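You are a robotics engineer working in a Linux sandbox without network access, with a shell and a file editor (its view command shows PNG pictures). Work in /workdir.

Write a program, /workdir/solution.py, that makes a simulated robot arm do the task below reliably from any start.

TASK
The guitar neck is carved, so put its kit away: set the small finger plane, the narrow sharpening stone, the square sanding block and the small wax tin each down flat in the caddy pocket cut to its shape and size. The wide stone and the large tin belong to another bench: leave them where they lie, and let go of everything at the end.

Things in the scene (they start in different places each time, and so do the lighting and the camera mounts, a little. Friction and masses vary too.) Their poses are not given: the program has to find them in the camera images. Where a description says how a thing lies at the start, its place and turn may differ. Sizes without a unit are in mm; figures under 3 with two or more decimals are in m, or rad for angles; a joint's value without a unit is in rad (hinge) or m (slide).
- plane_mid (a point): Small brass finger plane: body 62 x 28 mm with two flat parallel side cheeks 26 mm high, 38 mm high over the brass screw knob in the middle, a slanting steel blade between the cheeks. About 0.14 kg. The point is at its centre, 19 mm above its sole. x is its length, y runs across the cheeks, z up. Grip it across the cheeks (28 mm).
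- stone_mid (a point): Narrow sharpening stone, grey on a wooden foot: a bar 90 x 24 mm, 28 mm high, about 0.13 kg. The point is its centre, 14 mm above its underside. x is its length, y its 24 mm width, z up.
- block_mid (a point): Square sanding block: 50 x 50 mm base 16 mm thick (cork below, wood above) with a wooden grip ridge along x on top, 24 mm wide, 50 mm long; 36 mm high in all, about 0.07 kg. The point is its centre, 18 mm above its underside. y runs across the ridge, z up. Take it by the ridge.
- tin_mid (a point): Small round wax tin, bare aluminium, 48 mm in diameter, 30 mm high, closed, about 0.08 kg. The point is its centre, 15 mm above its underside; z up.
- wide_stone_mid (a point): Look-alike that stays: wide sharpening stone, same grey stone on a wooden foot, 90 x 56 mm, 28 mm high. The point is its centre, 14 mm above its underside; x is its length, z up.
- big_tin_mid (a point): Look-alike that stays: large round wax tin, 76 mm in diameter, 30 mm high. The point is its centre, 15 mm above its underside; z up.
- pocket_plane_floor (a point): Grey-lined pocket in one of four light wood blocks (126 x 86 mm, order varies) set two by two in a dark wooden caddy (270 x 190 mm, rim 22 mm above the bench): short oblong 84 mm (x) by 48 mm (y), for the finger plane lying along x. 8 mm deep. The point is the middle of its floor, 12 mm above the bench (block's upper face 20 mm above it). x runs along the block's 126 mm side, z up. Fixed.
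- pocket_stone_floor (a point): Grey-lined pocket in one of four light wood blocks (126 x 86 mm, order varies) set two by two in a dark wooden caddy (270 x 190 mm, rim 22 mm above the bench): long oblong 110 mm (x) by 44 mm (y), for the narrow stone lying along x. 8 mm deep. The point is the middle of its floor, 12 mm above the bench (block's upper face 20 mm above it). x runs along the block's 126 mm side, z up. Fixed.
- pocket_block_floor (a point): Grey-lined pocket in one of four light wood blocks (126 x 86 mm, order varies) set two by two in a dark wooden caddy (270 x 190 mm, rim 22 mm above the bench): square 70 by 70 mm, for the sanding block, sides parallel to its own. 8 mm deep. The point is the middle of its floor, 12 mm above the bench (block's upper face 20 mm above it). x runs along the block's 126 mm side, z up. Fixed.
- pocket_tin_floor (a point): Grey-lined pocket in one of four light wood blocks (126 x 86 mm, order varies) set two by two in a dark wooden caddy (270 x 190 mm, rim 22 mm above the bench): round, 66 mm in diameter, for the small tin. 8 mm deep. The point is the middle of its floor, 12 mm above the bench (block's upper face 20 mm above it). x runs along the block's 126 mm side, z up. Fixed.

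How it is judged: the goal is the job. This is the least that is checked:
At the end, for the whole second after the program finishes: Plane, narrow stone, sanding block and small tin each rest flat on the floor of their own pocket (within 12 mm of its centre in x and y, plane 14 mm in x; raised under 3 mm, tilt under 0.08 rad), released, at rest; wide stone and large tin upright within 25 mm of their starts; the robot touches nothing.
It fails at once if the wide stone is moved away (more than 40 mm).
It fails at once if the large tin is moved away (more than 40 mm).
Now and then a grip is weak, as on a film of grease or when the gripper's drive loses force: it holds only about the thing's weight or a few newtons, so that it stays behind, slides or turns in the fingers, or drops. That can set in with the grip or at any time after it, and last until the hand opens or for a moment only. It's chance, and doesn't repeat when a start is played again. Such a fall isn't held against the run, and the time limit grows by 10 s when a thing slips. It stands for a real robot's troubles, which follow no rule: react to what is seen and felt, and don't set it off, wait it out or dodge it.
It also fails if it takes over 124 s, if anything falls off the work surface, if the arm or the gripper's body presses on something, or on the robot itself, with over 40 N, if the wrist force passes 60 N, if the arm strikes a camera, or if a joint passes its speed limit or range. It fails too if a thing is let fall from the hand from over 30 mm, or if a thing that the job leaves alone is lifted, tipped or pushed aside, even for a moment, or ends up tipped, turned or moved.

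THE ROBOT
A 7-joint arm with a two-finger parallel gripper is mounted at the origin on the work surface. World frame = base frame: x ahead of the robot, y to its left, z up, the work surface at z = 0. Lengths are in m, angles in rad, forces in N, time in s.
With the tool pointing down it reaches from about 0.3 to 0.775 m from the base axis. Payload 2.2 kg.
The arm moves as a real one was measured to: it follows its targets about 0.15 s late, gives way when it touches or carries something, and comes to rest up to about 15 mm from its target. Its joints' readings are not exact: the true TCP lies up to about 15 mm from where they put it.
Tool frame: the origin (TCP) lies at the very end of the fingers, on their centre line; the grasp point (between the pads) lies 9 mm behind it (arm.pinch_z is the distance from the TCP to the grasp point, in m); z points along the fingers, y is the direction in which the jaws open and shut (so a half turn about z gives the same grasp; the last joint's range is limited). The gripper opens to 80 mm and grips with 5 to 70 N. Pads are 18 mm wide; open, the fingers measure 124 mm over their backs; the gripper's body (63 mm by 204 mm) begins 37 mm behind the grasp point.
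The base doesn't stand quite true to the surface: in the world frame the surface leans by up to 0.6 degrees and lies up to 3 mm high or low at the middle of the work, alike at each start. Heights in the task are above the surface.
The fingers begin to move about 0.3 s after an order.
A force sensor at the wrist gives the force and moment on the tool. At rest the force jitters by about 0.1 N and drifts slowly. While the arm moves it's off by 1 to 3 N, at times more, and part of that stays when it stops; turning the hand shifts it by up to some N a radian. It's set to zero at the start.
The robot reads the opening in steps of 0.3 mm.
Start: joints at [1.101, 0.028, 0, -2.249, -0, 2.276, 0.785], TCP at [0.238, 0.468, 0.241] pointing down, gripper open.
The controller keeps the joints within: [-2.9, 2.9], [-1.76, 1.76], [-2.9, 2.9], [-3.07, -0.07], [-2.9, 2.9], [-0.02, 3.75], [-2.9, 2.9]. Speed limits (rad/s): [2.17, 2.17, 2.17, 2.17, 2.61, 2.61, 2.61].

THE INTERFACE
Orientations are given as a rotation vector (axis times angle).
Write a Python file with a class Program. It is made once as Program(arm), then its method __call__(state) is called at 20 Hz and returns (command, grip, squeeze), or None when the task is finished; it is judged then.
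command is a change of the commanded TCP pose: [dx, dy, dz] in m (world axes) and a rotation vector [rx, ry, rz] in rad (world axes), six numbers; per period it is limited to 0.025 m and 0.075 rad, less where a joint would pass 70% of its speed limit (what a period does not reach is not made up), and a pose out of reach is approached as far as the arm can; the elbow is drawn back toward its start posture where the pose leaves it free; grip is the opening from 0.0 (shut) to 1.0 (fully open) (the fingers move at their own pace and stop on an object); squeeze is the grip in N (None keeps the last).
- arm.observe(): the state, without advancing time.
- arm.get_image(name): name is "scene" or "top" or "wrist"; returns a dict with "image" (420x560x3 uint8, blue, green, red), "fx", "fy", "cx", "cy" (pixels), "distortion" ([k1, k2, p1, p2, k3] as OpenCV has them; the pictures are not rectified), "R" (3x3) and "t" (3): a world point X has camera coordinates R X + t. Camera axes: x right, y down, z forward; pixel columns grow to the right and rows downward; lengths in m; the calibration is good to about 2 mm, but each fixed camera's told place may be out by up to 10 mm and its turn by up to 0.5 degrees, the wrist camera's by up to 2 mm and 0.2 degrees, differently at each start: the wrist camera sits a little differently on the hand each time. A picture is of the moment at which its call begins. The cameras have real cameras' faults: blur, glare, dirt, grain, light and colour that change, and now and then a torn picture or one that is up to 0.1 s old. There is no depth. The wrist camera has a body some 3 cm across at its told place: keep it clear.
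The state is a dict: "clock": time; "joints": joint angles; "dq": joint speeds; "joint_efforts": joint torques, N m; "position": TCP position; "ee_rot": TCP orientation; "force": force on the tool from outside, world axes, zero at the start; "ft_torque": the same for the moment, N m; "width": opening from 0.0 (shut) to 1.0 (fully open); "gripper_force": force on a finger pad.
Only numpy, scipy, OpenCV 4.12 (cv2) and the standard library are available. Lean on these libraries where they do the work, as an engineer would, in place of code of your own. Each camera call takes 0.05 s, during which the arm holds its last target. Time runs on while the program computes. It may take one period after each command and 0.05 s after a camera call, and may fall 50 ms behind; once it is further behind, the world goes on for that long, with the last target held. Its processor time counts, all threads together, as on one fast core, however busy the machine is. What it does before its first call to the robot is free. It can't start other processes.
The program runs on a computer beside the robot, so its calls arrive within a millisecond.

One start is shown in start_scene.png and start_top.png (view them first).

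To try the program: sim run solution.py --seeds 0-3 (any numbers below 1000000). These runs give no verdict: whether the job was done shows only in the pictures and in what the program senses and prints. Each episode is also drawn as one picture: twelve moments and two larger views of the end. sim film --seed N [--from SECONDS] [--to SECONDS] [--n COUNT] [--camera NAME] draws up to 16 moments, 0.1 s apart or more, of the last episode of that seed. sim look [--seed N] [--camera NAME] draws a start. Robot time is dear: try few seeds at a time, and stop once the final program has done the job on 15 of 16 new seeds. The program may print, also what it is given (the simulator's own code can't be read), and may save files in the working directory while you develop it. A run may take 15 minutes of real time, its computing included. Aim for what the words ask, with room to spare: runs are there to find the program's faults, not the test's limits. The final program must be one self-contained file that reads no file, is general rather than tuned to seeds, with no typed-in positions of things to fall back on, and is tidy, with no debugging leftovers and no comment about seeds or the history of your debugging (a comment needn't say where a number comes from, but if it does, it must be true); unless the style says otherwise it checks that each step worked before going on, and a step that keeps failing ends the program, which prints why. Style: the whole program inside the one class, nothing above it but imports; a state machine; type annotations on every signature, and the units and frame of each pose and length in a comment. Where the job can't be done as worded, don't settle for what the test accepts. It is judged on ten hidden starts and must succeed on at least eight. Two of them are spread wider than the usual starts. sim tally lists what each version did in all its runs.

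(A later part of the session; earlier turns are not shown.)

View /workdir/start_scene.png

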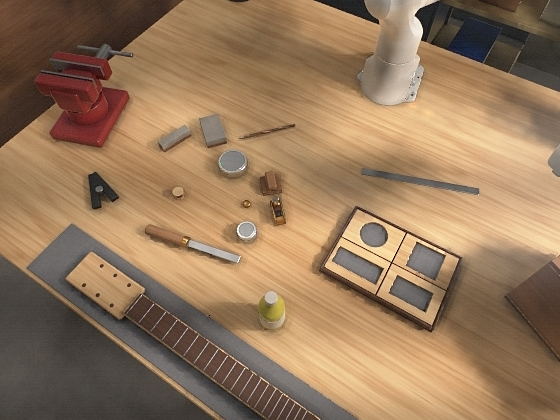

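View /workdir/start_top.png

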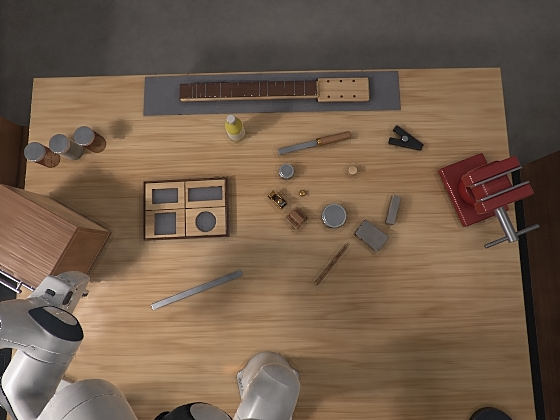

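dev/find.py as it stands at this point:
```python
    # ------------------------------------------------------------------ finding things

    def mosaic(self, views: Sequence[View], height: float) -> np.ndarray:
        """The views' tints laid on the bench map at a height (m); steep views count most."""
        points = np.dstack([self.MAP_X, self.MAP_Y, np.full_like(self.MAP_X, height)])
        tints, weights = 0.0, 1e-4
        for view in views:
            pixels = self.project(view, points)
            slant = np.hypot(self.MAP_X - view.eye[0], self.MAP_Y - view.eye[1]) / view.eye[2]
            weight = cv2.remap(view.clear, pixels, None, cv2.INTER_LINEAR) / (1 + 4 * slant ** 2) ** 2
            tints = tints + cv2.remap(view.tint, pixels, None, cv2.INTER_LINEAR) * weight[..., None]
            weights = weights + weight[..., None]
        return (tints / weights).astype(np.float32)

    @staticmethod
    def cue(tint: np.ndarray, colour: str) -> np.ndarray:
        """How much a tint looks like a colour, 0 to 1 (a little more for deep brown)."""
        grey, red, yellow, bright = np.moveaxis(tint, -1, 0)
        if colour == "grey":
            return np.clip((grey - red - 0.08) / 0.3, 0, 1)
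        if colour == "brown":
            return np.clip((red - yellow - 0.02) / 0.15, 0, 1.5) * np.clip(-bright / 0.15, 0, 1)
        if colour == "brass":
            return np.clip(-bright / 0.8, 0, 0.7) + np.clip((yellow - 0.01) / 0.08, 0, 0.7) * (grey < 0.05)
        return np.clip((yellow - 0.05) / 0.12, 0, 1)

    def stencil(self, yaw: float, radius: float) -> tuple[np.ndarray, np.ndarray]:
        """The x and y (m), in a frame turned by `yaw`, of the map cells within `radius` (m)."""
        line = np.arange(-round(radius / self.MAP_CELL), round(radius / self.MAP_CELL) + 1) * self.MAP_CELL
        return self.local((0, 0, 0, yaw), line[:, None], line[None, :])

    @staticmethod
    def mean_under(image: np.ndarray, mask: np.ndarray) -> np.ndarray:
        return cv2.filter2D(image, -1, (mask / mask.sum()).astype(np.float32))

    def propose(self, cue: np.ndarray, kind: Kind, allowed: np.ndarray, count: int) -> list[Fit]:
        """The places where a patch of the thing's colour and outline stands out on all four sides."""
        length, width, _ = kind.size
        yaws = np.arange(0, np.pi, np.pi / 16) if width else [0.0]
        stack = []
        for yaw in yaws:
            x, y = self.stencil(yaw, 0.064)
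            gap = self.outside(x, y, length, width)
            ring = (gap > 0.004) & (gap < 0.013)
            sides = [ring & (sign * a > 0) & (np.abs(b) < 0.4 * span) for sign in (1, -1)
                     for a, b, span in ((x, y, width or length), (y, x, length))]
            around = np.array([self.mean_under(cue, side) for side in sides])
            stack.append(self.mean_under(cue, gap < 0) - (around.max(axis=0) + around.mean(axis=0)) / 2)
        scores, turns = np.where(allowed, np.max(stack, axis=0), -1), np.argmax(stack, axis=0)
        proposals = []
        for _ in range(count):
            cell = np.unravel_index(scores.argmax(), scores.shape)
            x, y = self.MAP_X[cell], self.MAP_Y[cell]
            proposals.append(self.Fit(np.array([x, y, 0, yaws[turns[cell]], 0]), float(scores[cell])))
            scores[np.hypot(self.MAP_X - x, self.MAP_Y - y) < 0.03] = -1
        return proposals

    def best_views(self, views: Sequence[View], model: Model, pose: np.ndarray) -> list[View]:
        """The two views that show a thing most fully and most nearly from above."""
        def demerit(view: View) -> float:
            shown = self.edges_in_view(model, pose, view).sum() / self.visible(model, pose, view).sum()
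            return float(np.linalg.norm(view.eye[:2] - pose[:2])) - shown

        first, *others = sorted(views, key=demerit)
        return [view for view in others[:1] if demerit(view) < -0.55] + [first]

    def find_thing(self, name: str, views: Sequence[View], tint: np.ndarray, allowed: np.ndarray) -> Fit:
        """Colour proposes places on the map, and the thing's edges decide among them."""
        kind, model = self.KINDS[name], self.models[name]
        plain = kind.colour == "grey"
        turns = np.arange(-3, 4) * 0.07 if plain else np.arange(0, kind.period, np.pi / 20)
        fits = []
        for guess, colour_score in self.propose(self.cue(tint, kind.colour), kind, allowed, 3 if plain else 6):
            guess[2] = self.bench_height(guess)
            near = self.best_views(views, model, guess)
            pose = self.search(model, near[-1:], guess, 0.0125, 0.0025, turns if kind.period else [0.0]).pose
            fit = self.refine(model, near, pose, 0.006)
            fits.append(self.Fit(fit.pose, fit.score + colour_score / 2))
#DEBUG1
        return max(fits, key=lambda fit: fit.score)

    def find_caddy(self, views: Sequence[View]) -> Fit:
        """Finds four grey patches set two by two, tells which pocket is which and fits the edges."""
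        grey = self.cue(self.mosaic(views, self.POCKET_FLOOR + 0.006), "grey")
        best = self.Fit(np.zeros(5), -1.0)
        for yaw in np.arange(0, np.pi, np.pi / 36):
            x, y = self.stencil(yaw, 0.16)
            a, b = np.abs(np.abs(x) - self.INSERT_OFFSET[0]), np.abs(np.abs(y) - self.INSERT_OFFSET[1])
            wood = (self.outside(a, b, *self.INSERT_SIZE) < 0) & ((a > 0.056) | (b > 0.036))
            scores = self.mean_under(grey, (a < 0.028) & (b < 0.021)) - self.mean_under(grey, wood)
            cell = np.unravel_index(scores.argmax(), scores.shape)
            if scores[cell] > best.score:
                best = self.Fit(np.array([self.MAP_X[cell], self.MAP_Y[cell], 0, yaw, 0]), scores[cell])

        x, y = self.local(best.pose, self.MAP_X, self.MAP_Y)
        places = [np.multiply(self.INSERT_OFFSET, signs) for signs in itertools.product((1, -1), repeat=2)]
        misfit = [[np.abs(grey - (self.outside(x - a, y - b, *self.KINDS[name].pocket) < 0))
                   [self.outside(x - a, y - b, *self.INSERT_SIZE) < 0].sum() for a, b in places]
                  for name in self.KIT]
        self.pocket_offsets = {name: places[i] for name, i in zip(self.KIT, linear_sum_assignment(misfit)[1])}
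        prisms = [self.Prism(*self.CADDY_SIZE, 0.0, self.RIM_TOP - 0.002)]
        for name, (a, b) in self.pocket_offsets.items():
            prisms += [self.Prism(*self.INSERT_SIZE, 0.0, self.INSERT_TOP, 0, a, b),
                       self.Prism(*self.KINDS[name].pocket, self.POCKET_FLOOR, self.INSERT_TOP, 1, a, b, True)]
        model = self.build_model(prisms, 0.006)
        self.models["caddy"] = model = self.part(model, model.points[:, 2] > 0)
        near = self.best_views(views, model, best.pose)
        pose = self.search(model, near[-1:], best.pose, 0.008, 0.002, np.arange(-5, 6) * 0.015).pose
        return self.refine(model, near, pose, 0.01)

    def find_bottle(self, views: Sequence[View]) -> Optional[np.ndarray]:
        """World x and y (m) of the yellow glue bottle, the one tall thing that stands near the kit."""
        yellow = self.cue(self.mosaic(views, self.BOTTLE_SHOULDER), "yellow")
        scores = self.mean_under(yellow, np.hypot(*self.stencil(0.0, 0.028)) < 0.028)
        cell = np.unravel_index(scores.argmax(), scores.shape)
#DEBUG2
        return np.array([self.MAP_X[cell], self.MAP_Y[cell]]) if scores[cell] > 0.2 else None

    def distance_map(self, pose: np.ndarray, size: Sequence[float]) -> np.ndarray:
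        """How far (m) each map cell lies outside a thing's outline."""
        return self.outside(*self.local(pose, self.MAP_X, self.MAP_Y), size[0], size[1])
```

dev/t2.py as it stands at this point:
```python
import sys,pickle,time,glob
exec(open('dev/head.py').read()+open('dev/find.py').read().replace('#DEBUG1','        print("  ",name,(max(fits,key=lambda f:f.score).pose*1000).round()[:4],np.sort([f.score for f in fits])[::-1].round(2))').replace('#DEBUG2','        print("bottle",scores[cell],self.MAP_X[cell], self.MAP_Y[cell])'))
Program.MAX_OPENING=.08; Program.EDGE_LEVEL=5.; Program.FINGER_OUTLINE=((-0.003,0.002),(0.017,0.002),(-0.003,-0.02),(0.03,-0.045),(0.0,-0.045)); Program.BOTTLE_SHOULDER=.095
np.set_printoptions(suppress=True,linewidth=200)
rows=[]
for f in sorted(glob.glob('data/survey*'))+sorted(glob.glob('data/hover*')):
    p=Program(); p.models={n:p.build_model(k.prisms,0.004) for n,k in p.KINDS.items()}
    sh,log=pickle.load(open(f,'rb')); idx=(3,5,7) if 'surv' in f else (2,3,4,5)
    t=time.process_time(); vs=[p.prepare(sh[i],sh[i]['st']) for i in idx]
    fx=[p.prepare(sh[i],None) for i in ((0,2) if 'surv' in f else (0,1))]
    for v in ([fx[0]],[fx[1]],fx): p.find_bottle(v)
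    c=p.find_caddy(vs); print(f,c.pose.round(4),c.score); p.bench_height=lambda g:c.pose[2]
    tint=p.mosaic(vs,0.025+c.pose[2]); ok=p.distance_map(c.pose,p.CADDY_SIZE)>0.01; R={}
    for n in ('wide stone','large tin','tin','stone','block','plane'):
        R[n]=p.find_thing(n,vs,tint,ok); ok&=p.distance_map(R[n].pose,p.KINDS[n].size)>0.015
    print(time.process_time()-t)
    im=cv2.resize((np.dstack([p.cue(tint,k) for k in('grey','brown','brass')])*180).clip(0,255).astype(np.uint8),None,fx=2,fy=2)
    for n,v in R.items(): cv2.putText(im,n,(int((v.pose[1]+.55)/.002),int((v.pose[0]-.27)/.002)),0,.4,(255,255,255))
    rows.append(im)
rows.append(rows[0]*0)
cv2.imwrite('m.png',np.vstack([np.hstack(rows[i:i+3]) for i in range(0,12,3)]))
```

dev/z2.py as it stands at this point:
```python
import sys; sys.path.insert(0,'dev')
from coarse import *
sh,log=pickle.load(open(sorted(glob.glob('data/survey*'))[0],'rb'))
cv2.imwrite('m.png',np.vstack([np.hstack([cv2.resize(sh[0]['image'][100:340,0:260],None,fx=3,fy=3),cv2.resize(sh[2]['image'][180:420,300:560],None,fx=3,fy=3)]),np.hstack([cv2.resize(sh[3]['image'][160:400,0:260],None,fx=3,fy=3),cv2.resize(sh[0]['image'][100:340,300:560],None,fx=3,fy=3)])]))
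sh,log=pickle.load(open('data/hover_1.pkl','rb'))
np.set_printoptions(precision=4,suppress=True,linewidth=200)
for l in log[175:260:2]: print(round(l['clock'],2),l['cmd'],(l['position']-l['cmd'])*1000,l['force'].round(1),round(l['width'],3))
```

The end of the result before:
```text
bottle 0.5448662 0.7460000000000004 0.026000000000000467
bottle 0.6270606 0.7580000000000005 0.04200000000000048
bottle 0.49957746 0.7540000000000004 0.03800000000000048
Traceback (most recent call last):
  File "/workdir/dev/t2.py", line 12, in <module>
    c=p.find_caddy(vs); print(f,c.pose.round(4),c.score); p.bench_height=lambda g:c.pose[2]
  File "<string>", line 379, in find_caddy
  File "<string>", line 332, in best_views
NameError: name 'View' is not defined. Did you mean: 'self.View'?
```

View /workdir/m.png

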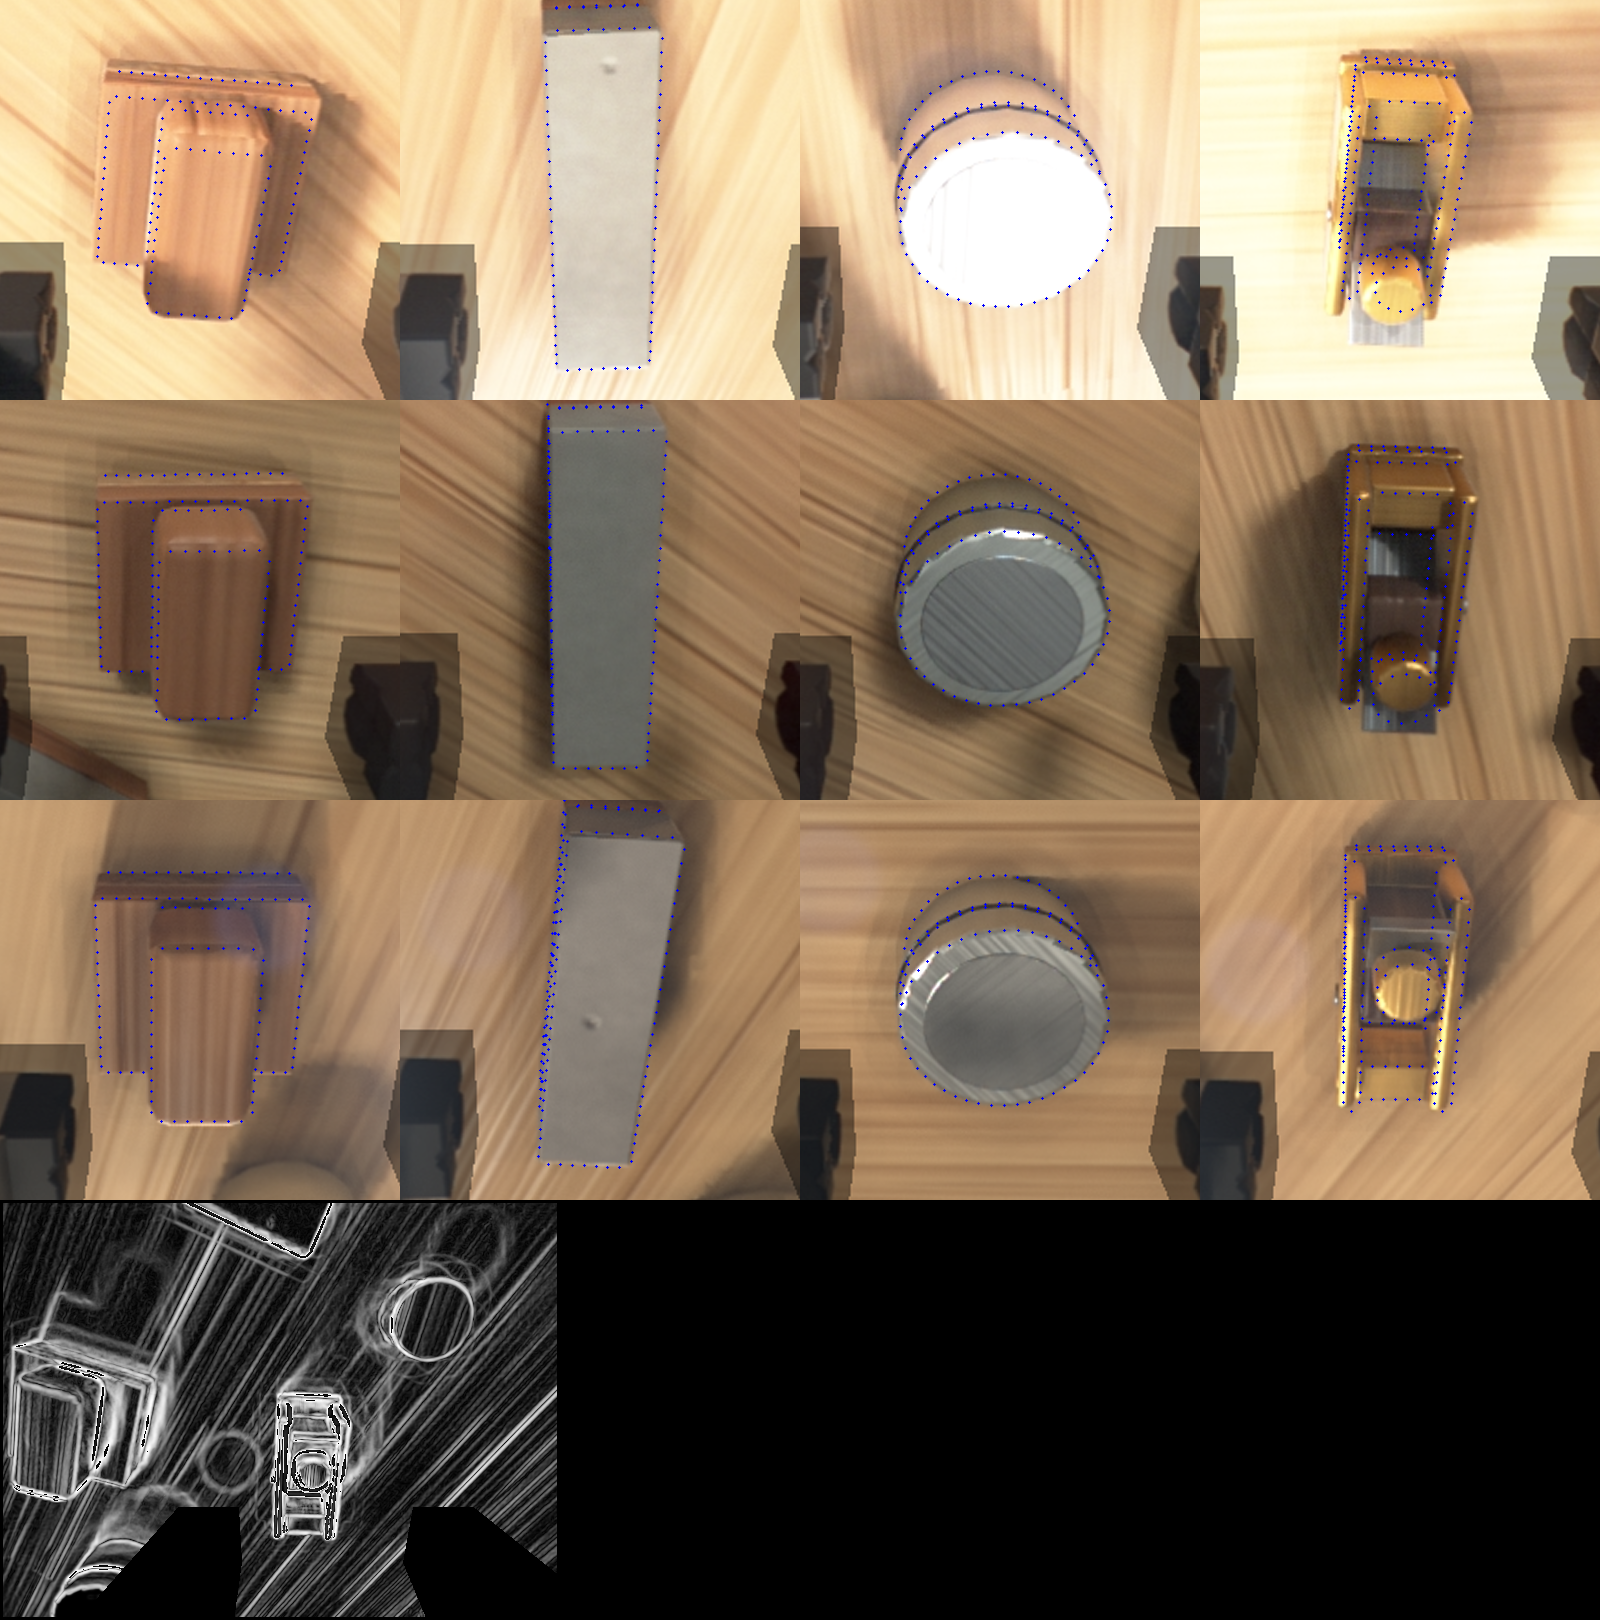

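```bash
cd /workdir; sed -i 's/def demerit(view: View)/def demerit(view: "Program.View")/' dev/find.py; export OMP_NUM_THREADS=1 OPENBLAS_NUM_THREADS=1; python3 dev/t2.py
```

View /workdir/m.png

```text
bottle 0.5448662 0.7460000000000004 0.026000000000000467
bottle 0.6270606 0.7580000000000005 0.04200000000000048
bottle 0.49957746 0.7540000000000004 0.03800000000000048
data/survey_1799220858322923829.pkl [0.487  0.3099 0.0075 1.594  0.    ] 1.0586468550359125
   wide stone [444. -31.   4. 356.] [1.65 0.88 0.71]
   large tin [ 411. -151.    4.   86.] [1.53 0.6  0.54]
   tin [ 519. -180.    7.   25.] [1.57 0.83 0.77]
   stone [ 631. -321.    2.  823.] [1.48 0.92 0.83]
   block [ 396. -350.    5. 3426.] [1.18 0.55 0.49 0.48 0.44 0.39]
   plane [ 543.   81.    2. 4372.] [0.95 0.66 0.64 0.49 0.42 0.34]
2.2074136369999997
bottle 0.6784774 0.7500000000000004 0.08200000000000052
bottle 0.6404175 0.7500000000000004 0.09800000000000053
bottle 0.6281919 0.7500000000000004 0.09400000000000053
data/survey_1799220858386660628.pkl [0.5323 0.2758 0.0067 1.3456 0.    ] 1.0658701190940598
   wide stone [ 614. -409.    7.  136.] [1.51 0.93 0.76]
   large tin [393.  28.   4. -17.] [1.33 0.68 0.67]
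   tin [ 565. -203.    6.  -61.] [1.53 0.64 0.55]
   stone [ 497.  -65.    3. 1884.] [1.55 1.09 1.01]
   block [ 615. -289.    2. 1792.] [1.09 0.52 0.48 0.44 0.29 0.25]
   plane [ 519. -316.    2. 2069.] [0.85 0.52 0.49 0.41 0.36 0.27]
2.5012703800000002
bottle 0.7321788 0.7580000000000005 0.05400000000000049
bottle 0.67778546 0.7860000000000005 0.05000000000000049
bottle 0.623116 0.7780000000000005 0.05000000000000049
data/survey_1799220858414817276.pkl [0.4238 0.2757 0.0049 1.7785 0.    ] 0.8142121044296959
   wide stone [ 400. -352.    7. 1096.] [1.45 0.92 0.61]
   large tin [575. -47.   6.  -1.] [1.56 0.51 0.51]
   tin [534.  34.   5.  -4.] [1.55 0.68 0.59]
   stone [ 646. -259.    0.  647.] [1.54 0.84 0.74]
   block [ 482. -402.    5.  137.] [1.27 0.85 0.71 0.63 0.61 0.56]
   plane [ 429.  512.    6. 6157.] [0.45 0.44 0.43 0.41 0.39 0.38]
2.4120656899999995
bottle 0.787692 0.7500000000000004 0.0620000000000005
bottle 0.7593011 0.7500000000000004 0.0660000000000005
bottle 0.84430474 0.7500000000000004 0.0660000000000005
data/survey_1799220858769872700.pkl [0.5122 0.2698 0.0054 1.3113 0.    ] 0.6859575173253254
   wide stone [ 622. -338.    8. 2503.] [1.62 0.82 0.79]
   large tin [ 475. -337.    5.  -25.] [1.54 0.59 0.53]
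   tin [718. -62.   7.  11.] [1.36 0.65 0.59]
   stone [ 447. -120.    4. 1861.] [1.23 0.93 0.81]
   block [ 458.   54.   10. 2984.] [0.9  0.79 0.7  0.59 0.51 0.51]
   plane [ 536.  114.   10. 2884.] [0.55 0.54 0.53 0.5  0.47 0.45]
2.435089358
bottle 0.44456983 0.7660000000000005 0.04200000000000048
bottle 0.65632117 0.7820000000000005 0.05000000000000049
bottle 0.5515991 0.7780000000000005 0.046000000000000485
data/survey_1799220867323413593.pkl [0.5027 0.174  0.0031 1.4422 0.    ] 0.9396924688568795
   wide stone [ 499. -187.    2.  928.] [1.51 0.8  0.72]
   large tin [ 563. -370.    4.    6.] [1.65 0.53 0.52]
   tin [ 570. -244.    4.   -7.] [1.51 0.58 0.48]
   stone [ 545.  -87.    5. 1981.] [1.55 0.92 0.78]
   block [ 670. -109.    3. 1015.] [0.96 0.66 0.53 0.48 0.42 0.31]
   plane [ 419. -126.    5. 1844.] [0.86 0.64 0.47 0.46 0.46 0.42]
2.499844401999999
bottle 0.66732395 0.7580000000000005 0.07400000000000051
bottle 0.6977778 0.7700000000000005 0.08600000000000052
bottle 0.6795803 0.7660000000000005 0.08200000000000052
data/survey_1799220867372701523.pkl [0.5361 0.173  0.0024 1.3439 0.    ] 0.9584271565914531
   wide stone [635. -36.   2. 856.] [1.57 0.81 0.72]
   large tin [ 476. -393.    0.   79.] [1.57 0.63 0.54]
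   tin [ 600. -301.    5.   64.] [1.5  0.62 0.58]
   stone [ 491.  -71.    2. 2222.] [1.54 0.9  0.88]
   block [ 419. -140.   11.  693.] [1.   0.52 0.52 0.49 0.33 0.27]
   plane [ 671. -150.    0. 4621.] [0.88 0.66 0.52 0.44 0.42 0.33]
2.4386866430000005
bottle 0.75131065 0.7500000000000004 0.058000000000000496
bottle 0.6975453 0.7700000000000005 0.0700000000000005
bottle 0.6873614 0.7620000000000005 0.0660000000000005
data/survey_1799220868223148821.pkl [0.4344 0.2849 0.0055 1.4948 0.    ] 0.7957282306156741
   wide stone [ 597. -156.    6. 1122.] [1.21 0.85 0.74]
   large tin [ 476. -353.    5.  -21.] [1.58 0.72 0.62]
   tin [567.  64.   9. -35.] [1.18 0.72 0.65]
   stone [ 592. -358.    4.  775.] [1.4  0.82 0.58]
   block [ 660.   73.    2. 1238.] [0.62 0.58 0.52 0.46 0.35 0.26]
   plane [ 473. -207.    5. 6511.] [0.78 0.44 0.43 0.39 0.39 0.3 ]
2.4922530469999984
bottle 0.74276483 0.7660000000000005 0.002000000000000446
bottle 0.71177506 0.7740000000000005 0.014000000000000457
bottle 0.7589636 0.7700000000000005 0.010000000000000453
data/survey_1799220868547236812.pkl [0.506  0.3111 0.0077 1.4179 0.    ] 0.905894685621109
   wide stone [ 337.  -53.    3. 1523.] [1.59 0.96 0.76]
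   large tin [656. -64.   6.  20.] [1.6  0.63 0.6 ]
   tin [ 532. -273.    7.   64.] [1.56 0.98 0.65]
   stone [ 628. -208.    4. 2568.] [1.54 0.89 0.83]
   block [ 421.  170.    9. 1442.] [0.55 0.54 0.41 0.34 0.28 0.28]
   plane [ 551.  -40.   -0. 4162.] [0.81 0.47 0.47 0.39 0.38 0.36]
2.4078454600000008
bottle 0.787692 0.7500000000000004 0.0620000000000005
bottle 0.7583294 0.7500000000000004 0.0660000000000005
bottle 0.86008334 0.7500000000000004 0.0660000000000005
data/hover_0.pkl [0.5128 0.2688 0.0042 1.309  0.    ] 0.7028110329589717
   wide stone [ 622. -340.    3. 2506.] [1.56 0.9  0.53]
   large tin [ 474. -339.    4.   57.] [1.59 0.66 0.62]
   tin [718. -62.   5.  -6.] [1.3  0.7  0.62]
   stone [ 446. -121.    1. 1855.] [1.33 0.9  0.79]
   block [ 453.   41.   20. 3101.] [0.84 0.77 0.6  0.52 0.5  0.46]
   plane [ 539.  112.    9. 6008.] [0.54 0.51 0.5  0.5  0.5  0.44]
2.370727200000001
bottle 0.7321788 0.7580000000000005 0.05400000000000049
bottle 0.67820907 0.7860000000000005 0.05000000000000049
bottle 0.62032384 0.7780000000000005 0.05000000000000049
data/hover_1.pkl [0.4236 0.2751 0.0027 1.7791 0.    ] 0.7606332926386219
   wide stone [ 397. -354.    2. 1098.] [1.54 0.61 0.59]
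   large tin [575. -48.   4.  58.] [1.58 0.55 0.46]
   tin [ 534.   34.    5. -129.] [1.58 0.65 0.58]
   stone [ 644. -260.    1.  642.] [1.52 0.92 0.84]
   block [ 481. -405.    2.  141.] [1.34 0.66 0.51 0.38 0.35 0.34]
   plane [ 758. -264.    4. 4910.] [0.52 0.51 0.39 0.37 0.33 0.33]
2.452097287000001
bottle 0.6784774 0.7500000000000004 0.08200000000000052
bottle 0.6226921 0.7500000000000004 0.09800000000000053
bottle 0.60929656 0.7500000000000004 0.09400000000000053
data/hover_2.pkl [0.5332 0.2749 0.0039 1.3441 0.    ] 1.0205193796615997
   wide stone [ 613. -411.    4.  134.] [1.52 0.96 0.76]
   large tin [392.  27.   3.  12.] [1.52 0.66 0.65]
   tin [ 565. -203.    4.  -54.] [1.59 0.54 0.36]
   stone [ 496.  -65.    3. 1886.] [1.6  1.09 0.73]
   block [ 615. -290.    2. 1792.] [1.09 0.63 0.59 0.55 0.4  0.23]
   plane [ 519. -317.    4. 2041.] [0.91 0.52 0.46 0.45 0.4  0.39]
2.498362597
```

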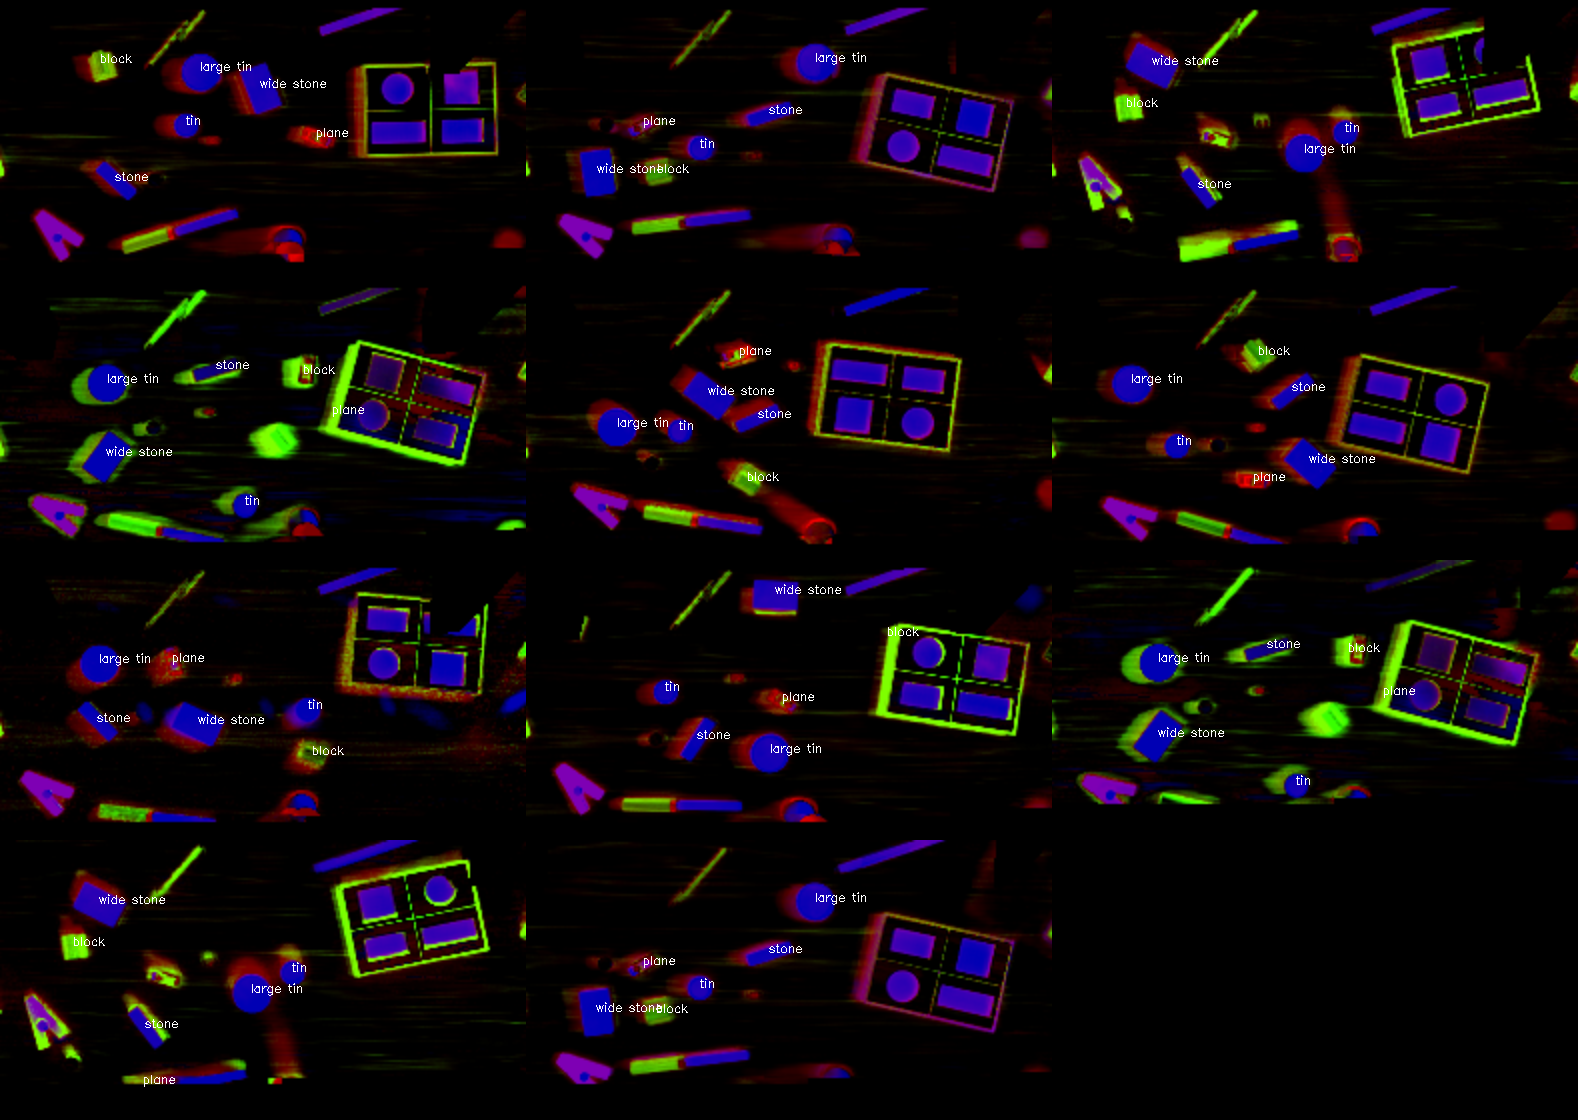

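```bash
cd /workdir; cat > dev/t3.py <<'E'
import sys,pickle,time,glob
exec(open('dev/head.py').read()+open('dev/find.py').read())
Program.MAX_OPENING=.08; Program.EDGE_LEVEL=5.; Program.FINGER_OUTLINE=((-0.003,0.002),(0.017,0.002),(-0.003,-0.02),(0.03,-0.045),(0.0,-0.045)); Program.BOTTLE_SHOULDER=.095
np.set_printoptions(suppress=True,linewidth=200,precision=2)
P=[(.542,.081),(.518,-.316),(.545,-.223),(.445,.064),(.419,-.128),(.669,-.15),(.47,-.206),(.551,-.038)]
B=[(.399,-.348),(.611,-.288),(.485,-.399),(.588,.004),(.666,-.11),(.418,-.139),(.658,.071),(.37,-.425)]
rows=[]
for f,k in zip(sorted(glob.glob('data/survey*'))+sorted(glob.glob('data/hover*')),[*range(8),3,2,1]):
    p=Program(); p.models={n:p.build_model(k.prisms,0.004) for n,k in p.KINDS.items()}
    sh,log=pickle.load(open(f,'rb')); idx=(3,5,7) if 'surv' in f else (2,3,4,5)
    vs=[p.prepare(sh[i],sh[i]['st']) for i in idx]
    c=p.find_caddy(vs); p.bench_height=lambda g:c.pose[2]
    tint=p.mosaic(vs,0.025+c.pose[2]); ok=p.distance_map(c.pose,p.CADDY_SIZE)>0.012; R={}
    for n in ('wide stone','large tin','tin','stone'):
        R[n]=p.find_thing(n,vs,tint,ok); ok&=p.distance_map(R[n].pose,p.KINDS[n].size)>0.008
    E=p.mosaic([v._replace(tint=np.dstack([cv2.GaussianBlur(np.hypot(v.edges[0][...,0],v.edges[0][...,1])**2,(0,0),1.5)]*2)) for v in vs],0.025)[...,0]*ok
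    D=cv2.GaussianBlur(E,(0,0),3.5)-cv2.GaussianBlur(E,(0,0),9); D[~ok]=0
    rows.append(cv2.resize(np.dstack([E*500,E*500,D*2000]).clip(0,255).astype(np.uint8),None,fx=2,fy=2))
    print(f)
    for i in range(7):
        cell=np.unravel_index(D.argmax(),D.shape); x,y=p.MAP_X[cell],p.MAP_Y[cell]; d=D[cell]; D[np.hypot(p.MAP_X-x,p.MAP_Y-y)<0.04]=0
        tag='P' if np.hypot(x-P[k][0],y-P[k][1])<.025 else 'B' if np.hypot(x-B[k][0],y-B[k][1])<.025 else '-'
        s=f' {tag} {x:.2f} {y:5.2f} {d:.3f}'
        for n in('block','plane'):
            m=p.models[n]; g=np.array([x,y,c.pose[2],0,0]); near=p.best_views(vs,m,g)
            ft=p.refine(m,near,p.search(m,near[-1:],g,.015,.0025,np.arange(0,p.KINDS[n].period,np.pi/20)).pose,.004)
            L,W,H=p.KINDS[n].size; q=np.array([(a*L,b*W,H*.65) for a in np.linspace(-.4,.4,12) for b in np.linspace(-.4,.4,9)])@p.turn(ft.pose).T+ft.pose[:3]
            T=np.concatenate([cv2.remap(v.tint,p.project(v,q)[None],None,1)[0] for v in near[-1:]])
            s+=f' | {ft.score:.2f} {T.mean(0)} {T.std(0)}'
        print(s)
rows.append(rows[0]*0)
cv2.imwrite('m.png',np.vstack([np.hstack(rows[i:i+3]) for i in range(0,12,3)]))
E
export OMP_NUM_THREADS=1 OPENBLAS_NUM_THREADS=1; python3 dev/t3.py
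```

View /workdir/m.png

```text
data/survey_1799220858322923829.pkl
 P 0.55  0.08 0.216 | 0.43 [-0.12  0.03  0.02 -0.6 ] [0.14 0.04 0.04 0.43] | 0.67 [-0.14  0.03  0.02 -0.72] [0.15 0.05 0.05 0.47]
 - 0.75 -0.45 0.136 | 0.24 [ 0.19 -0.07 -0.   -0.39] [0.19 0.08 0.01 0.38] | 0.35 [ 0.26 -0.1  -0.   -0.61] [0.18 0.07 0.01 0.31]
 - 0.73 -0.21 0.127 | 0.22 [ 0.08 -0.03  0.   -0.18] [0.22 0.07 0.02 0.16] | 0.41 [-0.1   0.06 -0.02 -0.48] [0.19 0.07 0.05 0.19]
 - 0.55 -0.13 0.125 | 0.19 [-0.02 -0.    0.01 -0.1 ] [0.09 0.02 0.02 0.18] | 0.19 [-0.06  0.01  0.01 -0.12] [0.1  0.02 0.03 0.17]
 - 0.70 -0.13 0.114 | 0.20 [ 0.02 -0.01 -0.   -0.1 ] [0.04 0.02 0.01 0.29] | 0.37 [ 0.33 -0.11 -0.02 -0.18] [0.15 0.06 0.01 0.19]
 - 0.75 -0.29 0.108 | 0.21 [-0.06  0.05 -0.03 -0.49] [0.09 0.06 0.03 0.25] | 0.46 [-0.12  0.1  -0.05 -0.53] [0.06 0.03 0.01 0.17]
 - 0.38 -0.24 0.106 | 0.18 [-0.    0.01 -0.01 -0.07] [0.03 0.03 0.02 0.21] | 0.30 [-0.    0.01 -0.01 -0.14] [0.03 0.03 0.02 0.24]
data/survey_1799220858386660628.pkl
 P 0.52 -0.32 0.186 | 0.32 [ 0.03 -0.01 -0.01 -0.31] [0.15 0.05 0.03 0.24] | 0.68 [ 0.08 -0.03 -0.   -0.38] [0.19 0.06 0.04 0.26]
 - 0.75 -0.44 0.123 | 0.25 [ 0.23 -0.09  0.   -0.28] [0.23 0.1  0.01 0.3 ] | 0.33 [ 0.38 -0.15  0.   -0.51] [0.19 0.08 0.01 0.23]
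 - 0.71 -0.23 0.122 | 0.17 [ 0.1  -0.05  0.01 -0.1 ] [0.2  0.08 0.01 0.13] | 0.34 [ 0.25 -0.1   0.01 -0.25] [0.22 0.09 0.02 0.13]
 B 0.60 -0.29 0.113 | 0.81 [-0.    0.06 -0.06 -0.35] [0.06 0.02 0.01 0.15] | 0.32 [ 0.06  0.03 -0.05 -0.45] [0.06 0.03 0.02 0.14]
 - 0.58 -0.10 0.112 | 0.23 [-0.02  0.01  0.   -0.08] [0.06 0.02 0.02 0.13] | 0.29 [-0.03  0.01 -0.   -0.09] [0.05 0.01 0.01 0.13]
 - 0.69 -0.15 0.106 | 0.25 [ 0.04 -0.02 -0.   -0.11] [0.09 0.02 0.01 0.27] | 0.28 [ 0.32 -0.13  0.   -0.25] [0.12 0.06 0.01 0.13]
 - 0.38 -0.25 0.102 | 0.23 [-0.    0.01 -0.01 -0.11] [0.03 0.02 0.02 0.15] | 0.29 [ 0.01  0.02 -0.02 -0.19] [0.03 0.02 0.02 0.18]
data/survey_1799220858414817276.pkl
 P 0.54 -0.23 0.173 | 0.32 [-0.08  0.08 -0.05 -0.62] [0.15 0.11 0.08 0.29] | 0.64 [-0.12  0.1  -0.06 -0.6 ] [0.21 0.13 0.1  0.35]
 - 0.45  0.50 0.100 | 0.33 [-0.09  0.1  -0.06 -0.51] [0.07 0.05 0.03 0.2 ] | 0.25 [-0.07  0.09 -0.06 -0.56] [0.08 0.05 0.02 0.11]
 - 0.65 -0.46 0.094 | 0.34 [ 0.23 -0.01 -0.08 -0.71] [0.15 0.11 0.07 0.32] | 0.36 [ 0.13  0.09 -0.14 -0.73] [0.14 0.13 0.09 0.31]
 - 0.51 -0.13 0.090 | 0.26 [-0.04  0.02 -0.   -0.1 ] [0.08 0.04 0.02 0.18] | 0.13 [-0.02  0.    0.   -0.04] [0.06 0.03 0.01 0.13]
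 - 0.76 -0.19 0.088 | 0.10 [ 0.16 -0.09  0.03  0.09] [0.2  0.1  0.03 0.25] | 0.28 [ 0.27 -0.15  0.04  0.15] [0.22 0.1  0.03 0.28]
 - 0.36 -0.23 0.088 | 0.17 [-0.02  0.02 -0.01 -0.12] [0.06 0.06 0.04 0.24] | 0.29 [-0.03  0.04 -0.02 -0.21] [0.06 0.06 0.04 0.26]
 - 0.75  0.05 0.087 | 0.24 [-0.   -0.01  0.01 -0.37] [0.17 0.05 0.05 0.16] | 0.29 [-0.04  0.01  0.01 -0.36] [0.17 0.05 0.06 0.19]
data/survey_1799220858769872700.pkl
 P 0.45  0.06 0.223 | 0.47 [-0.15  0.1  -0.04 -0.45] [0.13 0.08 0.06 0.32] | 0.59 [-0.17  0.08 -0.02 -0.47] [0.15 0.08 0.07 0.36]
 - 0.45  0.50 0.175 | 0.26 [-0.1   0.1  -0.05 -0.27] [0.09 0.06 0.03 0.2 ] | 0.39 [-0.17  0.12 -0.05 -0.12] [0.03 0.03 0.02 0.15]
 - 0.75 -0.43 0.140 | 0.21 [ 0.16 -0.04 -0.03 -0.45] [0.18 0.08 0.02 0.3 ] | 0.36 [ 0.25 -0.07 -0.02 -0.48] [0.18 0.09 0.02 0.31]
 B 0.57 -0.01 0.129 | 0.51 [-0.18  0.18 -0.11 -0.42] [0.04 0.03 0.02 0.23] | 0.32 [-0.18  0.17 -0.1  -0.34] [0.04 0.03 0.01 0.18]
 - 0.53 -0.14 0.119 | 0.16 [-0.05  0.02  0.   -0.08] [0.09 0.05 0.03 0.17] | 0.29 [-0.02  0.01  0.   -0.03] [0.06 0.03 0.02 0.1 ]
 - 0.77 -0.23 0.113 | 0.20 [ 0.03  0.   -0.01 -0.16] [0.22 0.09 0.03 0.1 ] | 0.31 [ 0.14 -0.04 -0.   -0.18] [0.24 0.09 0.04 0.09]
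 - 0.38 -0.24 0.106 | 0.23 [-0.02  0.03 -0.02 -0.07] [0.06 0.05 0.03 0.14] | 0.26 [-0.03  0.04 -0.02 -0.1 ] [0.07 0.06 0.04 0.17]
data/survey_1799220867323413593.pkl
 P 0.42 -0.13 0.184 | 0.59 [-0.26  0.08  0.03 -0.49] [0.17 0.05 0.05 0.35] | 0.60 [-0.26  0.08  0.03 -0.61] [0.19 0.05 0.06 0.36]
 - 0.74 -0.21 0.140 | 0.16 [ 0.07 -0.02 -0.01 -0.39] [0.25 0.07 0.04 0.34] | 0.43 [ 0.18 -0.05 -0.02 -0.31] [0.3  0.09 0.05 0.25]
 - 0.73 -0.40 0.122 | 0.22 [ 0.28 -0.11 -0.01 -0.74] [0.15 0.06 0.02 0.36] | 0.34 [ 0.35 -0.13 -0.01 -0.8 ] [0.1  0.05 0.02 0.32]
 - 0.75 -0.11 0.116 | 0.26 [ 0.02 -0.01 -0.   -0.15] [0.09 0.02 0.02 0.33] | 0.41 [ 0.31 -0.09 -0.03 -0.08] [0.14 0.06 0.01 0.29]
 - 0.72 -0.28 0.116 | 0.37 [-0.11  0.08 -0.04 -0.61] [0.08 0.05 0.03 0.35] | 0.45 [-0.15  0.12 -0.06 -0.55] [0.07 0.03 0.01 0.25]
 - 0.46  0.50 0.109 | 0.32 [-0.18  0.11 -0.04 -0.34] [0.09 0.06 0.02 0.19] | 0.31 [-0.22  0.14 -0.04 -0.32] [0.06 0.03 0.01 0.13]
 - 0.75  0.03 0.105 | 0.20 [-0.06  0.01  0.01 -0.4 ] [0.15 0.03 0.04 0.29] | 0.18 [-0.07  0.02  0.   -0.56] [0.15 0.03 0.04 0.2 ]
data/survey_1799220867372701523.pkl
 P 0.67 -0.15 0.188 | 0.35 [-0.16  0.04  0.03 -0.47] [0.18 0.05 0.05 0.34] | 0.58 [-0.15  0.02  0.04 -0.55] [0.2  0.05 0.06 0.36]
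 - 0.75 -0.39 0.117 | 0.25 [ 0.3  -0.12 -0.   -0.66] [0.15 0.07 0.02 0.29] | 0.36 [ 0.3  -0.11 -0.01 -0.57] [0.17 0.07 0.02 0.35]
 - 0.77 -0.20 0.114 | 0.25 [-0.11  0.06 -0.01 -0.23] [0.13 0.05 0.04 0.15] | 0.29 [ 0.08 -0.03 -0.   -0.24] [0.31 0.11 0.04 0.12]
 - 0.75  0.07 0.109 | 0.16 [-0.04  0.    0.01 -0.22] [0.14 0.03 0.03 0.23] | 0.17 [-0.06  0.01  0.02 -0.06] [0.13 0.03 0.03 0.18]
 - 0.56 -0.14 0.102 | 0.21 [-0.05  0.    0.02 -0.06] [0.09 0.03 0.03 0.18] | 0.27 [-0.07  0.01  0.02 -0.09] [0.1  0.03 0.04 0.22]
 - 0.33 -0.19 0.089 | 0.19 [-0.02  0.02 -0.01 -0.12] [0.03 0.03 0.02 0.17] | 0.25 [-0.02  0.01 -0.01 -0.14] [0.04 0.03 0.01 0.21]
 B 0.44 -0.15 0.088 | 0.38 [-0.08  0.07 -0.04 -0.41] [0.05 0.05 0.03 0.21] | 0.36 [-0.05  0.05 -0.03 -0.51] [0.07 0.05 0.03 0.19]
data/survey_1799220868223148821.pkl
 P 0.48 -0.21 0.199 | 0.39 [-0.03  0.01 -0.   -0.56] [0.18 0.05 0.05 0.34] | 0.63 [-0.01  0.01  0.   -0.59] [0.21 0.05 0.06 0.33]
 - 0.76 -0.44 0.131 | 0.21 [ 0.2  -0.08  0.   -0.55] [0.18 0.08 0.03 0.36] | 0.29 [ 0.32 -0.12 -0.   -0.74] [0.17 0.08 0.03 0.25]
 - 0.51 -0.08 0.116 | 0.16 [-0.04  0.02  0.   -0.14] [0.07 0.02 0.02 0.2 ] | 0.16 [-0.06  0.02  0.   -0.2 ] [0.08 0.03 0.03 0.2 ]
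 - 0.78 -0.25 0.089 | 0.38 [-0.04  0.02 -0.   -0.14] [0.17 0.07 0.04 0.17] | 0.26 [-0.12  0.06 -0.01 -0.25] [0.18 0.09 0.04 0.15]
 - 0.45  0.50 0.085 | 0.29 [-0.09  0.11 -0.07 -0.32] [0.11 0.06 0.04 0.13] | 0.21 [-0.13  0.13 -0.08 -0.19] [0.1  0.07 0.04 0.12]
 - 0.71 -0.51 0.084 | 0.11 [ 0.07 -0.03  0.   -0.09] [0.14 0.06 0.01 0.3 ] | 0.18 [ 0.26 -0.11  0.01 -0.56] [0.19 0.1  0.03 0.35]
 - 0.74 -0.47 0.082 | 0.17 [ 0.09 -0.03 -0.   -0.29] [0.16 0.07 0.02 0.33] | 0.27 [ 0.42 -0.18  0.02 -0.76] [0.08 0.05 0.04 0.27]
data/survey_1799220868547236812.pkl
 P 0.55 -0.03 0.187 | 0.37 [-0.02  0.    0.   -0.41] [0.09 0.03 0.05 0.31] | 0.60 [-0.01 -0.    0.01 -0.53] [0.13 0.04 0.06 0.27]
 - 0.75 -0.44 0.137 | 0.23 [ 0.18 -0.07 -0.   -0.43] [0.21 0.09 0.02 0.38] | 0.38 [ 0.29 -0.11 -0.   -0.63] [0.19 0.09 0.02 0.32]
 - 0.50 -0.13 0.129 | 0.24 [-0.05  0.02  0.   -0.11] [0.07 0.02 0.03 0.16] | 0.28 [-0.05  0.02  0.   -0.11] [0.06 0.02 0.03 0.16]
 - 0.76 -0.25 0.129 | 0.48 [-0.08  0.05 -0.02 -0.32] [0.1  0.04 0.04 0.15] | 0.38 [ 0.12 -0.06  0.01 -0.2 ] [0.28 0.11 0.04 0.17]
 - 0.75 -0.01 0.104 | 0.24 [ 0.07 -0.03  0.01 -0.19] [0.14 0.05 0.02 0.18] | 0.24 [-0.07  0.01  0.01 -0.07] [0.09 0.01 0.04 0.11]
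 - 0.34 -0.21 0.102 | 0.15 [ 0.01  0.   -0.01 -0.03] [0.03 0.03 0.02 0.18] | 0.34 [ 0.01  0.01 -0.01 -0.1 ] [0.04 0.05 0.03 0.23]
 - 0.78  0.02 0.099 | 0.31 [-0.01 -0.03  0.03 -0.16] [0.23 0.04 0.07 0.15] | 0.33 [ 0.01 -0.    0.    0.04] [0.02 0.01 0.   0.03]
data/hover_0.pkl
 P 0.45  0.06 0.221 | 0.46 [-0.15  0.09 -0.03 -0.47] [0.11 0.06 0.06 0.3 ] | 0.63 [-0.16  0.07 -0.01 -0.49] [0.14 0.06 0.07 0.34]
 - 0.45  0.50 0.176 | 0.30 [-0.11  0.1  -0.05 -0.25] [0.09 0.06 0.03 0.2 ] | 0.41 [-0.17  0.12 -0.05 -0.12] [0.03 0.03 0.02 0.12]
 - 0.74 -0.43 0.146 | 0.29 [ 0.29 -0.11 -0.01 -0.41] [0.16 0.08 0.02 0.29] | 0.37 [ 0.25 -0.08 -0.02 -0.33] [0.19 0.09 0.02 0.29]
 B 0.57 -0.01 0.138 | 0.49 [-0.16  0.17 -0.1  -0.42] [0.02 0.02 0.01 0.22] | 0.21 [-0.14  0.15 -0.09 -0.48] [0.04 0.03 0.02 0.19]
 - 0.71 -0.49 0.120 | 0.23 [ 0.19 -0.06 -0.01 -0.45] [0.19 0.09 0.02 0.24] | 0.24 [ 0.27 -0.1  -0.01 -0.51] [0.16 0.08 0.02 0.13]
 - 0.73  0.04 0.119 | 0.35 [-0.05  0.01  0.01 -0.06] [0.14 0.05 0.04 0.14] | 0.24 [-0.11  0.04  0.01 -0.12] [0.12 0.04 0.05 0.14]
 - 0.53 -0.14 0.117 | 0.23 [-0.05  0.02 -0.   -0.06] [0.09 0.04 0.03 0.13] | 0.17 [-0.06  0.02  0.   -0.07] [0.11 0.05 0.04 0.16]
data/hover_1.pkl
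 P 0.54 -0.22 0.164 | 0.38 [-0.12  0.09 -0.05 -0.58] [0.14 0.08 0.07 0.3 ] | 0.56 [-0.08  0.08 -0.05 -0.62] [0.23 0.11 0.08 0.3 ]
 - 0.45  0.50 0.100 | 0.39 [-0.12  0.1  -0.05 -0.57] [0.05 0.04 0.02 0.07] | 0.28 [-0.1   0.09 -0.06 -0.58] [0.08 0.06 0.03 0.09]
 - 0.58 -0.49 0.097 | 0.15 [ 0.15 -0.02 -0.04 -0.51] [0.15 0.04 0.05 0.4 ] | 0.28 [ 0.26 -0.03 -0.07 -0.76] [0.13 0.04 0.03 0.26]
 - 0.65 -0.47 0.092 | 0.27 [ 0.25 -0.01 -0.08 -0.74] [0.14 0.1  0.07 0.31] | 0.35 [ 0.14  0.08 -0.14 -0.73] [0.14 0.12 0.08 0.27]
 - 0.51 -0.13 0.092 | 0.16 [-0.04  0.02 -0.   -0.09] [0.09 0.05 0.03 0.19] | 0.24 [-0.07  0.04 -0.01 -0.14] [0.1  0.06 0.03 0.21]
 - 0.34 -0.20 0.087 | 0.15 [-0.02  0.03 -0.02 -0.2 ] [0.08 0.08 0.05 0.23] | 0.27 [-0.    0.02 -0.02 -0.15] [0.07 0.07 0.04 0.26]
 - 0.73 -0.08 0.079 | 0.31 [ 0.03  0.01 -0.02 -0.13] [0.1  0.05 0.02 0.2 ] | 0.20 [-0.02  0.03 -0.02 -0.24] [0.04 0.04 0.02 0.16]
data/hover_2.pkl
 P 0.51 -0.32 0.195 | 0.36 [ 0.04 -0.01 -0.01 -0.36] [0.15 0.04 0.03 0.23] | 0.76 [ 0.08 -0.03  0.   -0.36] [0.19 0.07 0.03 0.27]
 B 0.59 -0.29 0.130 | 0.79 [ 0.01  0.06 -0.07 -0.39] [0.08 0.03 0.01 0.17] | 0.36 [ 0.06  0.04 -0.07 -0.47] [0.09 0.04 0.02 0.17]
 - 0.71 -0.23 0.130 | 0.12 [ 0.15 -0.06  0.   -0.24] [0.2  0.08 0.02 0.18] | 0.31 [ 0.25 -0.11  0.   -0.25] [0.22 0.09 0.02 0.13]
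 - 0.58 -0.10 0.122 | 0.21 [-0.02  0.01  0.   -0.03] [0.07 0.02 0.02 0.09] | 0.30 [-0.05  0.02  0.   -0.1 ] [0.07 0.03 0.03 0.16]
 - 0.74 -0.43 0.121 | 0.27 [ 0.35 -0.14  0.   -0.42] [0.18 0.08 0.02 0.3 ] | 0.35 [ 0.34 -0.13 -0.   -0.39] [0.18 0.08 0.02 0.29]
 - 0.69 -0.15 0.111 | 0.20 [ 0.08 -0.03 -0.   -0.1 ] [0.12 0.04 0.01 0.24] | 0.26 [ 0.33 -0.13  0.   -0.19] [0.14 0.06 0.01 0.09]
 - 0.71 -0.49 0.110 | 0.15 [-0.01  0.01 -0.   -0.01] [0.02 0.01 0.   0.07] | 0.18 [ 0.35 -0.14 -0.   -0.55] [0.19 0.09 0.01 0.19]
```

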